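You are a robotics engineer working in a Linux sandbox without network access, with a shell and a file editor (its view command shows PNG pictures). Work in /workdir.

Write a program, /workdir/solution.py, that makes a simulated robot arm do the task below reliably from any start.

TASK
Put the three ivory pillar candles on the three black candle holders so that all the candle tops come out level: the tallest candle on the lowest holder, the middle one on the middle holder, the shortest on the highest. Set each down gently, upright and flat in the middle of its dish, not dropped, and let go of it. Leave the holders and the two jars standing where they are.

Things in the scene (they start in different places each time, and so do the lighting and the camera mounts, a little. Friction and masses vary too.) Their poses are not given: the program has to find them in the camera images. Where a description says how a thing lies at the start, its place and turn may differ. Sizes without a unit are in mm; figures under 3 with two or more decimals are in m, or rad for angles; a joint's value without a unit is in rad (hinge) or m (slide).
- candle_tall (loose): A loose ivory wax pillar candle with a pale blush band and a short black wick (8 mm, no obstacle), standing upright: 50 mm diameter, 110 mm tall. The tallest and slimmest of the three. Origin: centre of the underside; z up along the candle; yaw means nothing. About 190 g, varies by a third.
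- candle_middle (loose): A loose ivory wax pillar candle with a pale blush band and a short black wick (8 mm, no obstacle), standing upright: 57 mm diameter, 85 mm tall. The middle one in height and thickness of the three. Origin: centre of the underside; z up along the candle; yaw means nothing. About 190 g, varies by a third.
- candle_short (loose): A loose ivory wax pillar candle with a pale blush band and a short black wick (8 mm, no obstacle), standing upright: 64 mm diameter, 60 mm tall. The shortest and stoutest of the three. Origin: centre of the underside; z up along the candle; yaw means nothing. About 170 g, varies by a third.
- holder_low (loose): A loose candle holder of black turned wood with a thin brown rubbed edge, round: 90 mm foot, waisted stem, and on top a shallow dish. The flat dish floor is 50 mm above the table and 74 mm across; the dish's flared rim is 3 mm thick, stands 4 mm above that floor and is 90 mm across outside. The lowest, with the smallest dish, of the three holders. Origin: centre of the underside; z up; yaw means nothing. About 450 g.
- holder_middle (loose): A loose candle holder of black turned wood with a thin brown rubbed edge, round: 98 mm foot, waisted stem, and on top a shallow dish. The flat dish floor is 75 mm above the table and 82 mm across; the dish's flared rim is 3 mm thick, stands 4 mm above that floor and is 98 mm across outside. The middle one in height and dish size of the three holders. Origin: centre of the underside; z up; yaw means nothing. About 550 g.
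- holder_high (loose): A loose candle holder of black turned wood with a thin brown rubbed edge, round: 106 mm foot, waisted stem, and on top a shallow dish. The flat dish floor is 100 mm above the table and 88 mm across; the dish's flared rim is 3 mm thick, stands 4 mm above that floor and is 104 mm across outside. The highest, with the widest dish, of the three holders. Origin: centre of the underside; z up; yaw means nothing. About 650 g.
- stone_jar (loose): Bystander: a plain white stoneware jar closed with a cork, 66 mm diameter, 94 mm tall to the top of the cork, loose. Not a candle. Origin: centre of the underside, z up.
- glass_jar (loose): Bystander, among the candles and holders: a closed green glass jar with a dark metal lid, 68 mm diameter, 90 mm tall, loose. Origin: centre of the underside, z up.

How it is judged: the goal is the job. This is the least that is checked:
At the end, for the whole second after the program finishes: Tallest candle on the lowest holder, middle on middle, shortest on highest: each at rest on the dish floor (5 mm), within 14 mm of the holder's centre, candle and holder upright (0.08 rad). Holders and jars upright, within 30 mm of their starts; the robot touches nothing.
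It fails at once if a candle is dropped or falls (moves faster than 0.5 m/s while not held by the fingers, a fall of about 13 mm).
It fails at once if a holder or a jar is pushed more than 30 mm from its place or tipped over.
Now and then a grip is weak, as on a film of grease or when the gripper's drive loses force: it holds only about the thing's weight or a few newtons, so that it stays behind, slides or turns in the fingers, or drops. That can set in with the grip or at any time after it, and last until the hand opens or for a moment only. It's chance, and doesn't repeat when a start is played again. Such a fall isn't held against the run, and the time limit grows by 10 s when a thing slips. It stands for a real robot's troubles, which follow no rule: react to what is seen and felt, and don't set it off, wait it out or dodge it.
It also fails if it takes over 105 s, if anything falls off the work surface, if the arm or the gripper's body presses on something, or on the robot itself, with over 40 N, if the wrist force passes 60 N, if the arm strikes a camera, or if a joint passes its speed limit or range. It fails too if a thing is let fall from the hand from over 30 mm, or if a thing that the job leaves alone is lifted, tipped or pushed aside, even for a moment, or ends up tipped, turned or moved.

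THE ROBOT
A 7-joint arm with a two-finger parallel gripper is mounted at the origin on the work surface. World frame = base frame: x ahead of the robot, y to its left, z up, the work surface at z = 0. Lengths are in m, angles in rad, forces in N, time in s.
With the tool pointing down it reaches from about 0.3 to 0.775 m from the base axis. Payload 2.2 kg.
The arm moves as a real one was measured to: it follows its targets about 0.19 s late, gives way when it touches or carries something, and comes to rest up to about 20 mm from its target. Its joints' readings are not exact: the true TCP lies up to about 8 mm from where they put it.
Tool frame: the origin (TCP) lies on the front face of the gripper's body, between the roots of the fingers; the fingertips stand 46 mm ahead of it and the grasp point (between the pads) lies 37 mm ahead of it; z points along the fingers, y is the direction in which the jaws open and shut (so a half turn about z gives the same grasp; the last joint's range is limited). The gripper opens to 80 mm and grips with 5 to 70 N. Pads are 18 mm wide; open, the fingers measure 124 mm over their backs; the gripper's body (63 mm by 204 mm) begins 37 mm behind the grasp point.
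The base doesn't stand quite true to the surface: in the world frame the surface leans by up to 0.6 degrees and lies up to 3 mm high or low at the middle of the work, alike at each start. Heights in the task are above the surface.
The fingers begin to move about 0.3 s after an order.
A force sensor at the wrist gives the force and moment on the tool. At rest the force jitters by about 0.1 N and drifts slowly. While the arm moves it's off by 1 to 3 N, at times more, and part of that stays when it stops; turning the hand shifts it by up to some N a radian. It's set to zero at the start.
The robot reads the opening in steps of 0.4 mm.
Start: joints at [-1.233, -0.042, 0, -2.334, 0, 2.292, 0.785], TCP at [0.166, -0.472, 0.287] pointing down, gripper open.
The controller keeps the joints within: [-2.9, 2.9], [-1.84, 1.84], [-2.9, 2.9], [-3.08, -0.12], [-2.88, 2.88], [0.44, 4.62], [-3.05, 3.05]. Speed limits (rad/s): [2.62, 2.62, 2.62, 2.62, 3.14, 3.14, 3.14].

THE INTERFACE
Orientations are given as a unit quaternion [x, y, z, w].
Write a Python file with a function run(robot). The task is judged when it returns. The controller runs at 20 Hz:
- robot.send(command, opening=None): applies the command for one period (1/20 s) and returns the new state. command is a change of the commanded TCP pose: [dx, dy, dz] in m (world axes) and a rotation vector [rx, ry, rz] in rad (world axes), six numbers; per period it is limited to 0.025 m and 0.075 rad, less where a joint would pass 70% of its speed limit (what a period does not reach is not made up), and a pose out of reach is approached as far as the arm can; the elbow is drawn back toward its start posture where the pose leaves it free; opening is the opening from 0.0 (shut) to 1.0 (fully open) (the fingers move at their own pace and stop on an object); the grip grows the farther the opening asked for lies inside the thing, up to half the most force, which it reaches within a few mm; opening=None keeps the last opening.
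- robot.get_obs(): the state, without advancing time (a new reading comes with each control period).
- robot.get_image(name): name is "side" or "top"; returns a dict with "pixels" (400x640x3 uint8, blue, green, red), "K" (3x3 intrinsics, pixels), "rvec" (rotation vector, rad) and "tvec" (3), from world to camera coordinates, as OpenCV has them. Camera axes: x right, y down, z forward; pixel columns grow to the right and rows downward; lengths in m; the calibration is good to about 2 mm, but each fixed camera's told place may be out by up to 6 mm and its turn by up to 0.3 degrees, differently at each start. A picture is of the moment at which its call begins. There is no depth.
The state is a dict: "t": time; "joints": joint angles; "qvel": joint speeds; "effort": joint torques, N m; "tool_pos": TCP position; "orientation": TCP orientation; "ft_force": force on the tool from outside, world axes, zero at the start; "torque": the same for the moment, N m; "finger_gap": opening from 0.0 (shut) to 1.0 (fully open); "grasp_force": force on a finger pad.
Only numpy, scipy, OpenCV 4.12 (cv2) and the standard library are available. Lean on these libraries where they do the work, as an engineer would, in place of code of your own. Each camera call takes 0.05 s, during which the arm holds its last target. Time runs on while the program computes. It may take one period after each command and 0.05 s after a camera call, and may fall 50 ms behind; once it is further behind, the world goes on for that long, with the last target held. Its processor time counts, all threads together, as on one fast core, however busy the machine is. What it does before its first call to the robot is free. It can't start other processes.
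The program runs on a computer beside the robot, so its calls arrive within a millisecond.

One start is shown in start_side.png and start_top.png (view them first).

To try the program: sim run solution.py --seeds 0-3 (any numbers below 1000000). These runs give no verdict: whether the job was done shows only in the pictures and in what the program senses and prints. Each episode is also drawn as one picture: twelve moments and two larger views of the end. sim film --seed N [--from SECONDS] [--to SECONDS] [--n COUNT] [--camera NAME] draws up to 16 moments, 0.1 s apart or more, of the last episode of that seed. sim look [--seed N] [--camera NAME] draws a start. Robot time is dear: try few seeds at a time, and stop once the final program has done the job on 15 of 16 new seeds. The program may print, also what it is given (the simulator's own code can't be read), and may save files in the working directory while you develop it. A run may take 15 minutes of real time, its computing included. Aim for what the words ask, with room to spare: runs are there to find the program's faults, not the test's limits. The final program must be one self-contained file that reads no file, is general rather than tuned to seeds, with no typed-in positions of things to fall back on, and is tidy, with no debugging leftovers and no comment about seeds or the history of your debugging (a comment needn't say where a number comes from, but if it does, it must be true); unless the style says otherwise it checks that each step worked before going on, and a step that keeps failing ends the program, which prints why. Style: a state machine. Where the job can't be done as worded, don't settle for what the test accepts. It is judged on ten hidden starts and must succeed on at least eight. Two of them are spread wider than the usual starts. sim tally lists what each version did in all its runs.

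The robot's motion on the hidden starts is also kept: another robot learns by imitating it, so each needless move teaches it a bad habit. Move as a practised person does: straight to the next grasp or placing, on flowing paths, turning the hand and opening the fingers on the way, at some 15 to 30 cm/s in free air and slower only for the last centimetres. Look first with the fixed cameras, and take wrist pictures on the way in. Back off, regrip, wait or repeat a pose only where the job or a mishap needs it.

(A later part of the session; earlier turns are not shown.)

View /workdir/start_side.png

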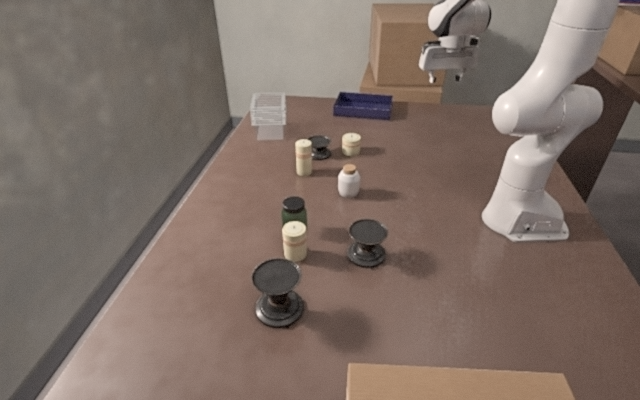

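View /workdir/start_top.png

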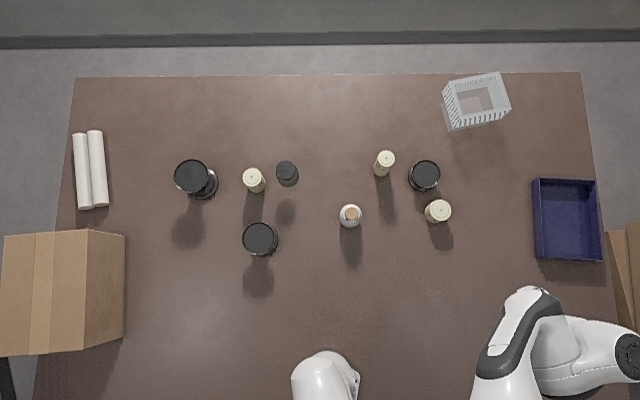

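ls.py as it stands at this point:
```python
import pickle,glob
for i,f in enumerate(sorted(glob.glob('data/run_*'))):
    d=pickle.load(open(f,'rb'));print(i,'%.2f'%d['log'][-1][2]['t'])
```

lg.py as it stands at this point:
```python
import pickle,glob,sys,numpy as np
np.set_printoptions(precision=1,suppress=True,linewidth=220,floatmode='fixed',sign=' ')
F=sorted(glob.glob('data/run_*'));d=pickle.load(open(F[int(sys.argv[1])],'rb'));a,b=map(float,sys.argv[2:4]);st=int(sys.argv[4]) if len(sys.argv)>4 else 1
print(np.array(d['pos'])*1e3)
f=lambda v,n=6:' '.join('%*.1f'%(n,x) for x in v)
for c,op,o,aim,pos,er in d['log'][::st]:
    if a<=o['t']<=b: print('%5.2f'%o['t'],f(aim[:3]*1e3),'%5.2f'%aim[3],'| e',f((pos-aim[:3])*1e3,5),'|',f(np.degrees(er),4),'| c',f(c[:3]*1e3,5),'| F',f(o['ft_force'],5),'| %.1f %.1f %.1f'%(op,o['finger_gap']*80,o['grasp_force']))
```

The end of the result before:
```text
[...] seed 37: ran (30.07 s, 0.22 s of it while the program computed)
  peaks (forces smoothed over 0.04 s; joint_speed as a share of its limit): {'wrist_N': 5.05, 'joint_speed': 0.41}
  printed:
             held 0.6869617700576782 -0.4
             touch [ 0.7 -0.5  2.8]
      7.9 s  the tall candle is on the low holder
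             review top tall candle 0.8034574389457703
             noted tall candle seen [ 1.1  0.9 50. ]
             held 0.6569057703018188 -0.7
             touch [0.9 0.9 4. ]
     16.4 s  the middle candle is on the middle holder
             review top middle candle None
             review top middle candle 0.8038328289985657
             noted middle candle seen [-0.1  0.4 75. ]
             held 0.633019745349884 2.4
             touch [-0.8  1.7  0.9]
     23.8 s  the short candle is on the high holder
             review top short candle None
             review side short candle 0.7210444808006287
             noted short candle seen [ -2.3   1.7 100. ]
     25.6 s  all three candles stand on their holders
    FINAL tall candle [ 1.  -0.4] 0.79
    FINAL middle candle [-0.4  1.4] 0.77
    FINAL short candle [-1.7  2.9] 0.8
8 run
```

```bash
cd /workdir; python3 ls.py | tail -8; cat > ev.py <<'E'
import pickle,glob,numpy as np,sys
for k,f in enumerate(sorted(glob.glob('data/run_*'))):
    if k<int(sys.argv[1]): continue
    L=pickle.load(open(f,'rb'))['log'];n=0
    for i in range(1,len(L)-12):
        if L[i][1]==0 and L[i-1][2]['grasp_force']>33>L[i][2]['grasp_force']: print(k,'%.2f'%L[i][2]['t'],' '.join('%4.1f'%l[2]['grasp_force'] for l in L[i-6:i+22]),'\n      z',' '.join('%4.0f'%(l[2]['tool_pos'][2]*1e3) for l in L[i-6:i+22]),'\n      F',' '.join('%4.1f'%(l[2]['ft_force'][2]) for l in L[i-6:i+22]))
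    dt=np.diff([l[2]['t'] for l in L]);print(k,'maxdt',np.round(np.sort(dt)[-4:],2),'maxerr',np.round(np.abs([l[4]-l[3][:3] for l in L]).max(0)*1e3))
E
python3 ev.py 7
```

```text
7 26.49
8 28.70
9 28.41
10 32.99
11 26.26
12 27.08
13 28.69
14 28.67
7 maxdt [0.1  0.1  0.1  0.15] maxerr [8. 6. 7.]
8 maxdt [0.1  0.1  0.11 0.15] maxerr [7. 9. 8.]
9 16.96  0.0  0.1 35.0 35.0 35.0 35.0  6.2  3.1  2.9  2.9  2.9  2.9  2.9  2.9  2.9  2.9  2.9  2.9  2.9  2.9  2.9  2.9  2.9  2.9  2.9  2.9  2.9  2.9 
      z   74   74   74   74   74   74   74   74   75   75   76   77   78   78   78   79   79   79   79   78   78   78   78   78   78   78   77   77 
      F -0.4 -0.2  0.3  1.3  2.1 -0.8 -0.6 -0.6 -0.8 -0.7 -0.4 -0.3 -0.4 -0.3 -0.1 -0.2 -0.2 -0.5 -0.1  0.3  0.2  0.3  0.4  0.3 -0.1 -0.1  0.2  0.1
9 maxdt [0.1  0.1  0.1  0.15] maxerr [8. 6. 7.]
10 18.54  0.0  0.0  0.0 35.0 35.0 35.0 26.2 14.3 13.3 13.2 13.2 13.2 13.2 13.2 13.2 13.2 13.2 13.2 13.2 13.2 13.2 13.2 13.2 13.2 13.2 13.2 13.2 13.2 
      z   75   75   75   75   75   75   75   75   75   76   76   77   77   78   78   78   78   78   78   78   78   78   78   78   78   78   78   78 
      F  0.1 -0.2 -0.0  0.5  0.9  0.7 -0.2 -1.1 -1.1 -1.1 -0.1 -0.6 -0.4 -0.7 -1.1 -1.0 -0.8 -0.6 -0.9 -0.6 -0.6 -0.6 -0.2 -0.2  0.1  0.2  0.4  0.3
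10 maxdt [0.1  0.1  0.15 0.25] maxerr [8. 7. 7.]
11 maxdt [0.1  0.1  0.1  0.15] maxerr [8. 7. 6.]
12 maxdt [0.1  0.1  0.1  0.15] maxerr [8. 5. 6.]
13 17.69  0.0  0.0  0.0 35.0 35.0 35.0 26.2  8.4  7.3  7.1  7.1  7.1  7.1  7.1  7.1  7.1  7.1  7.1  7.1  7.1  7.1  7.1  7.1  7.1  7.1  7.1  7.1  7.1 
      z   73   73   73   73   73   73   73   73   74   74   75   75   75   75   75   75   75   75   75   75   75   75   75   75   75   75   75   75 
      F -0.1 -0.0  0.3  0.2  0.4  0.4 -0.5 -0.2 -0.6 -0.4 -0.4 -0.5 -0.4 -0.6 -0.5 -0.5 -0.4 -0.4 -0.3 -0.2 -0.3 -0.3 -0.3 -0.6 -0.2 -0.4 -0.3 -0.1
13 maxdt [0.1  0.1  0.1  0.15] maxerr [6. 6. 6.]
14 5.62 35.0 35.0 35.0 35.0 35.0 35.0 20.1 35.0 35.0 35.0 35.0 35.0 35.0 35.0 35.0 35.0 35.0 35.0 35.0 35.0 35.0 35.0 35.0 35.0 35.0 35.0 35.0 35.0 
      z  212  212  211  211  210  209  208  207  206  204  202  201  201  201  201  201  201  201  201  201  201  201  201  201  200  200  198  197 
      F -2.5 -1.6 -2.0 -1.8 -2.4 -1.7 -1.3 -1.3 -1.7 -1.7 -2.2 -2.4 -2.6 -1.7 -2.1 -2.2 -2.3 -2.1 -2.1 -2.1 -2.0 -2.0 -1.8 -1.7 -1.9 -1.6 -2.0 -1.7
14 13.62 35.0 35.0 35.0 35.0 35.0 35.0 21.9 35.0 35.0 35.0 35.0 35.0 35.0 35.0 35.0 35.0 35.0 35.0 35.0 35.0 35.0 35.0 35.0 35.0 35.0 35.0 35.0 35.0 
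      z  189  195  200  205  208  209  210  211  211  210  210  209  208  208  207  207  207  206  206  206  206  206  206  206  206  205  204  203 
      F -2.9 -1.7 -2.1 -0.9 -1.9 -1.8 -2.3 -2.5 -2.2 -2.3 -2.7 -2.2 -3.0 -2.8 -2.3 -2.1 -2.0 -2.4 -2.3 -2.1 -2.5 -2.3 -2.3 -1.9 -2.3 -2.0 -2.3 -2.1
14 maxdt [0.1  0.1  0.1  0.15] maxerr [9. 7. 4.]
```

```bash
cd /workdir; python3 lg.py 8 3.6 5.6 | tail -42;  python3 lg.py 10 25.8 30.4 3 | tail -32;python3 lg.py 10 18.3 21.4 2 | tail -32
```

```text
 [ 648.1  288.3   -0.0]
 [ 457.6 -128.3   -0.7]]
 3.64  436.8   41.1   98.0 -2.57 | e   1.9   1.8   0.7 | -0.0 -0.5 -0.1 | c  -0.4  -0.1  -0.4 | F  -0.3   0.1  -0.4 | 0.0 80.0 0.0
 3.69  436.8   41.1   98.0 -2.57 | e   1.7   1.7   0.7 |  0.1 -0.4 -0.1 | c  -0.2  -0.1  -0.2 | F  -0.3   0.2  -0.5 | 0.0 80.0 0.0
 3.74  436.8   41.1   98.0 -2.57 | e   1.7   1.5   0.6 |  0.2 -0.4 -0.1 | c  -0.1  -0.1  -0.1 | F   0.2   0.1  -0.1 | 0.0 80.0 0.0
 3.79  436.8   41.1   98.0 -2.57 | e   1.9   1.3   0.5 |  0.3 -0.3 -0.2 | c  -0.1  -0.1  -0.0 | F  -0.2  -0.0  -0.1 | 0.0 80.0 0.0
 3.84  436.8   41.1   98.0 -2.57 | e   2.1   1.1   0.4 |  0.3 -0.2 -0.2 | c  -0.2  -0.1  -0.0 | F  -0.1   0.1   0.1 | 0.0 80.0 0.0
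 3.89  436.8   41.1   98.0 -2.57 | e   2.2   1.0   0.3 |  0.4 -0.2 -0.2 | c  -0.2  -0.1  -0.0 | F  -0.1   0.1   0.0 | 0.0 80.0 0.0
 3.94  436.8   41.1   98.0 -2.57 | e   2.4   0.8   0.2 |  0.5 -0.1 -0.2 | c  -0.2  -0.1  -0.0 | F   0.2  -0.0  -0.0 | 0.0 77.7 0.0
 3.99  436.8   41.1   98.0 -2.57 | e   2.6   0.6   0.1 |  0.5 -0.0 -0.2 | c  -0.2  -0.1  -0.0 | F   0.0   0.2  -0.1 | 0.0 74.0 0.0
 4.04  436.8   41.1   98.0 -2.57 | e   2.7   0.5   0.1 |  0.6  0.0 -0.2 | c  -0.2  -0.0  -0.0 | F   0.1  -0.0  -0.1 | 0.0 69.1 0.0
 4.09  436.8   41.1   98.0 -2.57 | e   2.9   0.3   0.0 |  0.6  0.1 -0.2 | c  -0.2  -0.0  -0.0 | F   0.1   0.1  -0.0 | 0.0 64.3 0.0
 4.14  436.8   41.1   98.0 -2.57 | e   3.0   0.2  -0.0 |  0.7  0.1 -0.3 | c  -0.2  -0.0  -0.0 | F  -0.1  -0.0   0.2 | 0.0 59.4 0.0
 4.19  436.8   41.1   98.0 -2.57 | e   3.1   0.1  -0.1 |  0.7  0.1 -0.2 | c  -0.2  -0.0   0.0 | F  -0.4  -0.3   1.4 | 0.0 56.0 35.0
 4.24  436.8   41.1   98.0 -2.57 | e   3.1   0.1  -0.1 |  0.7  0.1 -0.1 | c   0.0  -0.0  -0.0 | F  -0.9  -0.9   4.9 | 0.0 55.7 35.0
 4.29  436.8   41.1   98.0 -2.57 | e   3.2   0.1  -0.2 |  0.7  0.2  0.1 | c   1.4  -0.2   4.8 | F  -1.1  -0.8   5.7 | 0.0 55.7 35.0
 4.34  436.8   41.1   98.1 -2.57 | e   3.3   0.1  -0.2 |  0.6  0.2  0.3 | c  -1.0  -0.5   2.7 | F  -0.7  -0.8   4.1 | 0.0 55.7 35.0
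 4.39  436.8   41.1   98.5 -2.57 | e   3.4   0.1  -0.1 |  0.6  0.2  0.4 | c  -2.7  -1.3   6.4 | F  -0.4  -0.9   1.5 | 0.0 55.7 35.0
 4.44  436.8   41.1   99.5 -2.57 | e   3.5   0.2  -0.1 |  0.5  0.2  0.6 | c  -2.9  -1.8   5.6 | F  -0.5  -0.7  -1.8 | 0.0 55.7 35.0
 4.49  436.8   41.1  101.3 -2.57 | e   3.6   0.4  -0.1 |  0.5  0.2  0.8 | c  -3.0  -0.6   4.7 | F  -0.2   0.5  -2.4 | 0.0 55.7 35.0
 4.54  436.8   41.1  104.1 -2.57 | e   3.7   0.5  -0.2 |  0.3  0.2  0.9 | c  -2.0  -0.3   5.8 | F   0.1   0.1  -2.9 | 0.0 55.7 35.0
 4.59  436.8   41.1  108.1 -2.57 | e   3.7   0.2  -0.3 |  0.1  0.2  0.8 | c  -0.8  -0.2   6.8 | F  -0.2  -0.1  -2.7 | 0.0 55.7 35.0
 4.64  436.8   41.1  113.1 -2.57 | e   3.3  -0.6  -0.3 | -0.2  0.3  0.6 | c  -0.8  -0.1   7.8 | F  -0.2   0.1  -3.0 | 0.0 55.7 35.0
 4.69  436.8   41.1  119.4 -2.57 | e   2.6  -1.4  -0.3 | -0.3  0.3  0.5 | c  -0.8  -0.0   8.7 | F  -0.3   0.3  -3.5 | 0.0 55.7 35.0
 4.74  436.8   41.1  126.6 -2.57 | e   1.6  -2.2  -0.3 | -0.4  0.3  0.3 | c  -0.7   0.1   9.3 | F  -1.1  -0.0  -4.1 | 0.0 55.7 35.0
 4.79  436.8   41.1  132.4 -2.57 | e   0.8  -2.7  -0.1 | -0.4  0.2  0.2 | c   1.1   0.8  -5.8 | F  -0.4   0.2  -3.2 | 0.0 55.7 35.0
 4.84  436.8   41.1  135.5 -2.57 | e   0.2  -3.1   0.2 | -0.4  0.1  0.1 | c   0.9   0.3  -1.6 | F  -0.3   0.3  -2.5 | 0.0 55.7 35.0
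 4.89  436.8   41.1  137.1 -2.57 | e  -0.2  -3.5   0.6 | -0.3  0.1  0.0 | c   0.4   0.2  -0.9 | F  -0.5   0.0  -1.2 | 0.0 55.7 35.0
 4.94  436.8   41.1  138.0 -2.57 | e  -0.1  -3.6   2.4 | -0.2  0.3 -0.1 | c   0.2   0.1  -0.5 | F  -0.0   0.1  -1.3 | 0.0 55.7 35.0
 4.99  436.8   41.1  138.5 -2.57 | e  -0.1  -3.7   5.3 | -0.2  0.6 -0.1 | c   0.1   0.1  -0.3 | F  -0.0   0.0  -1.1 | 0.0 55.7 35.0
 5.04  436.8   41.1  138.5 -2.57 | e  -0.5  -3.4   7.4 | -0.1  0.8 -0.1 | c   0.2   0.3  -0.9 | F   0.1  -0.3  -1.4 | 0.0 55.7 35.0
 5.09  436.8   41.1  138.6 -2.57 | e  -1.3  -2.8   8.2 | -0.1  0.9 -0.2 | c   0.3   0.1   1.8 | F  -0.1   0.1  -1.8 | 0.0 55.7 35.0
 5.14  436.8   41.1  139.3 -2.57 | e  -2.4  -2.1   7.9 | -0.1  0.9 -0.2 | c   0.1  -0.0   3.1 | F  -0.0   0.2  -2.4 | 0.0 55.7 35.0
 5.19  436.8   41.1  141.0 -2.57 | e  -3.5  -1.4   7.3 | -0.1  0.8 -0.3 | c  -0.1  -0.1   4.1 | F  -0.7   0.4  -2.7 | 0.0 55.7 35.0
 5.24  436.8   41.1  143.8 -2.57 | e  -4.4  -0.9   6.6 | -0.1  0.7 -0.3 | c  -0.2  -0.1   4.6 | F   0.0   0.1  -2.8 | 0.0 55.7 35.0
 5.29  436.8   41.1  147.7 -2.57 | e  -4.8  -0.5   5.6 | -0.1  0.6 -0.3 | c  -0.2  -0.0   4.6 | F  -0.3   0.2  -3.1 | 0.0 55.7 35.0
 5.34  436.8   41.1  152.3 -2.57 | e  -5.2  -0.4   4.0 | -0.1  0.5 -0.3 | c  -0.1   0.1   3.6 | F   0.0   0.3  -3.6 | 0.0 55.7 35.0
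 5.39  436.8   41.1  157.1 -2.57 | e  -5.7  -0.4   1.9 | -0.1  0.3 -0.2 | c   0.1   0.2   2.3 | F  -0.5  -0.0  -3.3 | 0.0 55.7 35.0
 5.44  436.8   41.1  161.3 -2.57 | e  -6.2  -0.6  -0.3 | -0.1  0.1 -0.2 | c   0.5   0.2   1.3 | F  -0.6  -0.3  -3.3 | 0.0 55.7 35.0
 5.49  436.8   41.1  164.7 -2.57 | e  -6.6  -0.8  -2.2 | -0.1 -0.1 -0.1 | c   0.8   0.3   0.5 | F   0.0  -0.2  -2.7 | 0.0 55.7 35.0
 5.54  436.8   41.1  167.0 -2.57 | e  -6.7  -1.1  -3.7 | -0.0 -0.2 -0.1 | c   1.0   0.3  -0.0 | F  -0.5   0.2  -2.5 | 0.0 55.7 35.0
 5.59  436.8   41.1  168.1 -2.57 | e  -6.7  -1.1  -4.5 | -0.0 -0.2 -0.1 | c   1.1   0.2   0.1 | F   0.1  -0.0  -2.0 | 0.0 55.7 35.0
 [ 358.4 -372.4   -0.6]
 [ 662.6  270.7    0.1]
 [ 655.1  -62.1   -0.4]]
25.84  358.4 -372.4  174.9 -0.91 | e   1.2  -2.0   0.1 |  0.1  0.4  0.2 | c  -0.0   0.0   0.0 | F  -0.6   1.3   6.1 | 1.0 62.8 34.9
25.99  358.4 -372.4  174.9 -0.91 | e   1.1  -2.1   0.1 | -0.1  0.5  0.3 | c  -0.0   0.0   0.0 | F   0.2   0.2   0.3 | 1.0 65.0 0.0
26.14  358.4 -372.4  174.9 -0.91 | e   0.6  -0.7  -1.4 | -0.3  0.5  0.2 | c  -0.1   0.1   0.6 | F   0.2   0.4   0.3 | 1.0 77.7 0.0
26.29  358.4 -372.4  176.6 -0.91 | e   0.5   0.3  -2.3 | -0.5  0.6  0.2 | c  -1.2   1.4   6.5 | F   0.7   0.3   0.2 | 1.0 80.0 0.0
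26.44  358.4 -372.4  186.2 -0.91 | e   0.4  -0.2  -3.0 | -0.3  0.5 -0.2 | c   0.6   0.3   7.0 | F   0.4   0.1  -0.3 | 1.0 80.0 0.0
26.59  358.4 -372.4  205.4 -0.91 | e   0.1  -0.1  -2.9 |  0.1  0.0 -0.4 | c   0.6  -0.7   8.2 | F   0.8   1.2  -0.7 | 1.0 80.0 0.0
26.74  358.4 -372.4  229.2 -0.91 | e   1.1   1.3  -1.7 |  0.0 -0.1 -0.4 | c  -0.2  -0.2   5.8 | F   0.6   0.2  -0.5 | 1.0 80.0 0.0
26.89  358.4 -372.4  248.5 -0.91 | e   2.0   0.9   0.1 | -0.0 -0.0 -0.3 | c  -0.0  -0.3   2.8 | F   0.7   0.1  -0.1 | 1.0 80.0 0.0
27.04  358.4 -372.4  258.3 -0.91 | e   1.0   0.3   0.8 |  0.1  0.2 -0.1 | c   0.1  -0.2   0.5 | F   0.5   0.5   0.4 | 1.0 80.0 0.0
27.19  358.4 -372.4  260.0 -0.91 | e  -0.2   0.1   0.4 |  0.2  0.4 -0.0 | c   0.1  -0.1   0.8 | F   0.4   0.4   0.6 | 1.0 80.0 0.0
27.34  358.4 -372.4  260.0 -0.91 | e  -0.6   0.1  -0.2 |  0.2  0.3  0.0 | c   0.0  -0.0   0.0 | F   0.5   0.3   0.1 | 1.0 80.0 0.0
27.49  358.4 -372.4  260.0 -0.91 | e  -0.5   0.4  -0.2 |  0.2  0.2  0.0 | c   0.0  -0.0   0.0 | F   0.6   0.3   0.3 | 1.0 80.0 0.0
27.64  358.4 -372.4  260.0 -0.91 | e  -0.4   0.6   0.0 |  0.1  0.2 -0.0 | c   0.0  -0.0  -0.0 | F   0.5   0.2   0.1 | 1.0 80.0 0.0
27.79  358.4 -372.4  260.0 -0.91 | e  -0.4   0.6   0.3 |  0.0  0.1 -0.0 | c   0.0  -0.0  -0.0 | F   0.5   0.4   0.0 | 1.0 80.0 0.0
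28.04  358.4 -371.7  260.3 -0.91 | e  -0.4   0.4   0.5 |  0.0  0.1  0.0 | c  -1.6   5.2   0.7 | F   0.8  -0.0   0.2 | 1.0 80.0 0.0
28.19  358.8 -364.0  263.4 -0.91 | e   0.3   0.6   0.3 | -0.0  0.0 -0.0 | c  -0.4   7.5   1.8 | F   0.2  -0.4  -0.2 | 1.0 80.0 0.0
28.34  359.8 -343.0  268.0 -0.91 | e   2.6   0.7  -1.1 | -0.1  0.0  0.0 | c  -0.1  11.1   0.3 | F   0.4  -0.8  -0.2 | 1.0 80.0 0.0
28.49  361.5 -308.8  270.0 -0.91 | e   3.3   0.3  -2.2 | -0.2  0.0  0.1 | c  -0.3  13.4   0.5 | F   0.7  -0.4   0.4 | 1.0 80.0 0.0
28.64  363.5 -267.5  270.0 -0.91 | e   1.6  -0.5  -0.6 | -0.3 -0.1  0.3 | c   0.5  13.5  -0.1 | F   0.6  -0.9  -0.1 | 1.0 80.0 0.0
28.79  365.5 -225.5  270.0 -0.91 | e   0.2  -0.3   2.4 | -0.2 -0.3  0.3 | c   1.2  14.2  -0.3 | F  -0.0   0.5  -0.2 | 1.0 80.0 0.0
28.94  367.6 -183.6  270.0 -0.91 | e  -1.1   0.9   4.0 |  0.1 -0.5  0.1 | c   0.9  13.5  -0.5 | F  -0.2   0.3   0.6 | 1.0 80.0 0.0
29.09  369.6 -141.6  270.0 -0.91 | e  -1.9   2.0   3.9 |  0.1 -0.4  0.0 | c   0.7  13.5  -0.3 | F   0.8   0.8   0.2 | 1.0 80.0 0.0
29.24  371.7  -99.7  270.0 -0.91 | e  -2.6   1.8   3.1 |  0.0 -0.4 -0.0 | c   1.1  13.4  -0.4 | F   0.4  -0.7  -0.5 | 1.0 80.0 0.0
29.39  373.7  -57.7  270.0 -0.91 | e  -2.8   0.9   2.2 |  0.0 -0.2  0.0 | c   1.2  13.4  -0.4 | F   0.3   0.1   0.2 | 1.0 80.0 0.0
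29.54  375.7  -17.4  270.0 -0.91 | e  -2.6  -0.2   1.4 |  0.1 -0.1  0.1 | c   1.2  10.0  -0.4 | F  -0.1   0.4   0.0 | 1.0 80.0 0.0
29.69  377.2   13.7  270.0 -0.91 | e  -2.4  -2.2   0.9 |  0.2 -0.1  0.1 | c   0.9   6.1  -0.2 | F   0.2   0.5   0.1 | 1.0 80.0 0.0
29.84  378.0   31.0  270.0 -0.91 | e  -3.6  -4.4  -0.0 |  0.2 -0.1  0.1 | c   1.8   2.7   0.2 | F   0.2   0.7   0.0 | 1.0 80.0 0.0
29.99  378.3   36.1  270.0 -0.91 | e  -5.2  -5.6  -0.3 |  0.3 -0.2  0.0 | c   0.6   1.1   0.1 | F   1.0   0.5  -0.5 | 1.0 80.0 0.0
30.14  378.3   36.2  270.0 -0.91 | e  -4.7  -3.6   0.9 |  0.3  0.0 -0.1 | c   0.4   0.3  -0.1 | F   0.8   0.4   0.4 | 1.0 80.0 0.0
 [ 655.1  -62.1   -0.4]]
18.34  604.7  191.8   73.1 -0.90 | e   0.7  -0.2  -0.1 |  0.6  0.2 -0.2 | c  -0.1   0.0   0.0 | F   0.4   0.4  -0.0 | 0.0 64.3 0.0
18.44  604.7  191.8   73.1 -0.90 | e   0.8  -0.3  -0.1 |  0.6  0.2 -0.2 | c  -0.0  -0.0   0.0 | F   0.3   0.3   0.9 | 0.0 63.1 35.0
18.54  604.7  191.8   73.2 -0.90 | e   0.8  -0.3  -0.1 |  0.6  0.2 -0.2 | c  -0.7  -0.2   2.3 | F   0.2   0.4  -0.2 | 0.0 63.1 26.2
18.64  604.7  191.8   74.1 -0.90 | e   1.0  -0.2   0.0 |  0.5  0.3 -0.1 | c  -1.2  -0.4  -1.3 | F   0.4   0.3  -1.1 | 0.0 63.5 13.3
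18.74  604.7  191.8   74.5 -0.90 | e   1.7   0.2   0.3 |  0.4  0.3  0.1 | c  -0.3  -0.1   0.3 | F   0.9   0.2  -0.1 | 0.0 63.5 13.2
18.84  604.7  191.8   74.6 -0.90 | e   2.1   0.4   0.7 |  0.3  0.4  0.3 | c  -0.1  -0.0   0.1 | F   0.2  -0.1  -0.4 | 0.0 62.8 13.2
18.94  604.7  191.8   74.6 -0.90 | e   2.4   0.6   1.3 |  0.3  0.5  0.4 | c  -0.2  -0.0  -0.1 | F   0.5   0.0  -1.1 | 0.0 62.8 13.2
19.04  604.7  191.8   74.6 -0.90 | e   2.4   0.6   1.4 |  0.3  0.5  0.5 | c  -0.2  -0.0  -0.1 | F   0.8   0.4  -0.8 | 0.0 62.8 13.2
19.14  604.7  191.8   74.6 -0.90 | e   2.4   0.7   1.4 |  0.2  0.5  0.5 | c  -0.2  -0.1  -0.1 | F   0.7   0.1  -0.9 | 0.0 62.8 13.2
19.24  604.7  191.8   74.6 -0.90 | e   2.4   0.7   1.4 |  0.2  0.4  0.6 | c  -0.2  -0.1  -0.1 | F   0.8   0.1  -0.6 | 0.0 62.8 13.2
19.34  604.7  191.8   74.6 -0.90 | e   2.4   0.7   1.4 |  0.2  0.4  0.7 | c  -0.2  -0.0  -0.2 | F   0.6  -0.1  -0.2 | 0.0 62.8 13.2
19.44  604.7  191.8   74.6 -0.90 | e   2.4   0.6   1.4 |  0.1  0.4  0.7 | c   0.0   0.0  -0.6 | F   0.5   0.0   0.1 | 0.0 62.8 13.2
19.54  604.7  191.8   74.3 -0.90 | e   2.5   0.5   1.5 |  0.1  0.4  0.6 | c   0.4   0.2  -1.0 | F   0.6   0.1   0.4 | 0.0 62.8 13.2
19.64  604.7  191.8   73.9 -0.90 | e   2.5   0.5   1.6 |  0.0  0.4  0.4 | c   0.6   0.2  -1.1 | F   0.3  -0.2   0.4 | 0.0 62.8 13.2
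19.74  604.7  191.8   73.4 -0.90 | e   2.5   0.5   1.9 | -0.0  0.3  0.3 | c   0.3   0.1  -0.8 | F   0.4  -0.2   0.6 | 0.0 62.8 13.2
19.84  604.7  191.8   73.2 -0.90 | e   2.5   0.5   2.4 | -0.0  0.3  0.2 | c  -0.0   0.0  -0.4 | F   0.2   0.0   0.6 | 0.0 62.8 13.2
19.94  604.7  191.8   73.1 -0.90 | e   2.4   0.5   2.7 | -0.0  0.3  0.2 | c  -0.2  -0.0  -0.3 | F   0.4  -0.2   1.0 | 0.0 62.8 13.2
20.04  604.7  191.8   73.1 -0.90 | e   2.4   0.5   2.8 | -0.0  0.3  0.1 | c  -0.2  -0.0  -0.2 | F   0.4  -0.2   0.9 | 0.0 62.8 13.2
20.14  604.7  191.8   73.1 -0.90 | e   2.4   0.5   2.8 | -0.0  0.3  0.0 | c  -0.0   0.0   0.0 | F   0.5  -0.2   1.0 | 1.0 62.8 13.2
20.24  604.7  191.8   73.1 -0.90 | e   2.3   0.5   2.5 | -0.0  0.3  0.0 | c  -0.0  -0.0  -0.0 | F   0.6   0.1   1.3 | 1.0 62.8 13.2
20.34  604.7  191.8   73.1 -0.90 | e   1.9   0.2   1.4 |  0.0  0.2 -0.0 | c  -0.0  -0.0  -0.0 | F   1.1  -0.0   1.6 | 1.0 62.8 13.2
20.44  604.7  191.8   73.1 -0.90 | e   1.4   0.1   0.2 |  0.0  0.1 -0.0 | c  -0.0   0.0  -0.0 | F   0.4   0.2   0.3 | 1.0 69.1 0.0
20.54  604.7  191.8   73.1 -0.90 | e   0.6   0.5  -1.4 | -0.0 -0.1 -0.0 | c  -0.0  -0.0   0.1 | F   0.2   0.1   0.0 | 0.0 77.7 0.0
20.64  604.7  191.8   73.1 -0.90 | e   0.1   0.8  -2.4 |  0.0 -0.2 -0.0 | c  -0.0  -0.1   0.2 | F   0.4   0.3   0.1 | 0.0 79.6 0.0
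20.74  604.7  191.8   73.1 -0.90 | e  -0.1   0.9  -2.7 |  0.0 -0.2 -0.0 | c   0.0  -0.1   0.2 | F   0.3   0.3   0.2 | 0.0 80.0 0.0
20.84  604.7  191.8   73.1 -0.90 | e  -0.1   0.8  -2.7 |  0.0 -0.2 -0.0 | c   0.0  -0.1   0.2 | F   0.4   0.2  -0.2 | 0.0 77.7 0.0
20.94  604.7  191.8   73.1 -0.90 | e  -0.0   0.7  -2.7 |  0.0 -0.2 -0.0 | c   0.0  -0.1   0.2 | F   0.1   0.2   0.2 | 0.0 69.1 0.0
21.04  604.7  191.8   73.1 -0.90 | e   0.0   0.4  -2.8 |  0.0 -0.2 -0.0 | c  -0.0  -0.0   0.2 | F   0.4   0.4   0.3 | 0.0 62.8 35.0
21.14  604.7  191.8   73.1 -0.90 | e   0.1   0.3  -2.8 |  0.1 -0.2 -0.0 | c   1.4   0.4   6.1 | F   0.2   0.3   1.0 | 0.0 62.8 35.0
21.24  604.7  191.8   73.6 -0.90 | e   0.1   0.3  -2.8 |  0.1 -0.2 -0.0 | c  -2.2  -0.8   5.0 | F   0.4   0.4  -0.9 | 0.0 62.8 35.0
21.34  604.7  191.8   76.3 -0.90 | e   0.1   0.3  -2.7 |  0.1 -0.2 -0.0 | c  -2.9  -0.9   4.8 | F   0.2   0.3  -2.9 | 0.0 62.8 35.0
```

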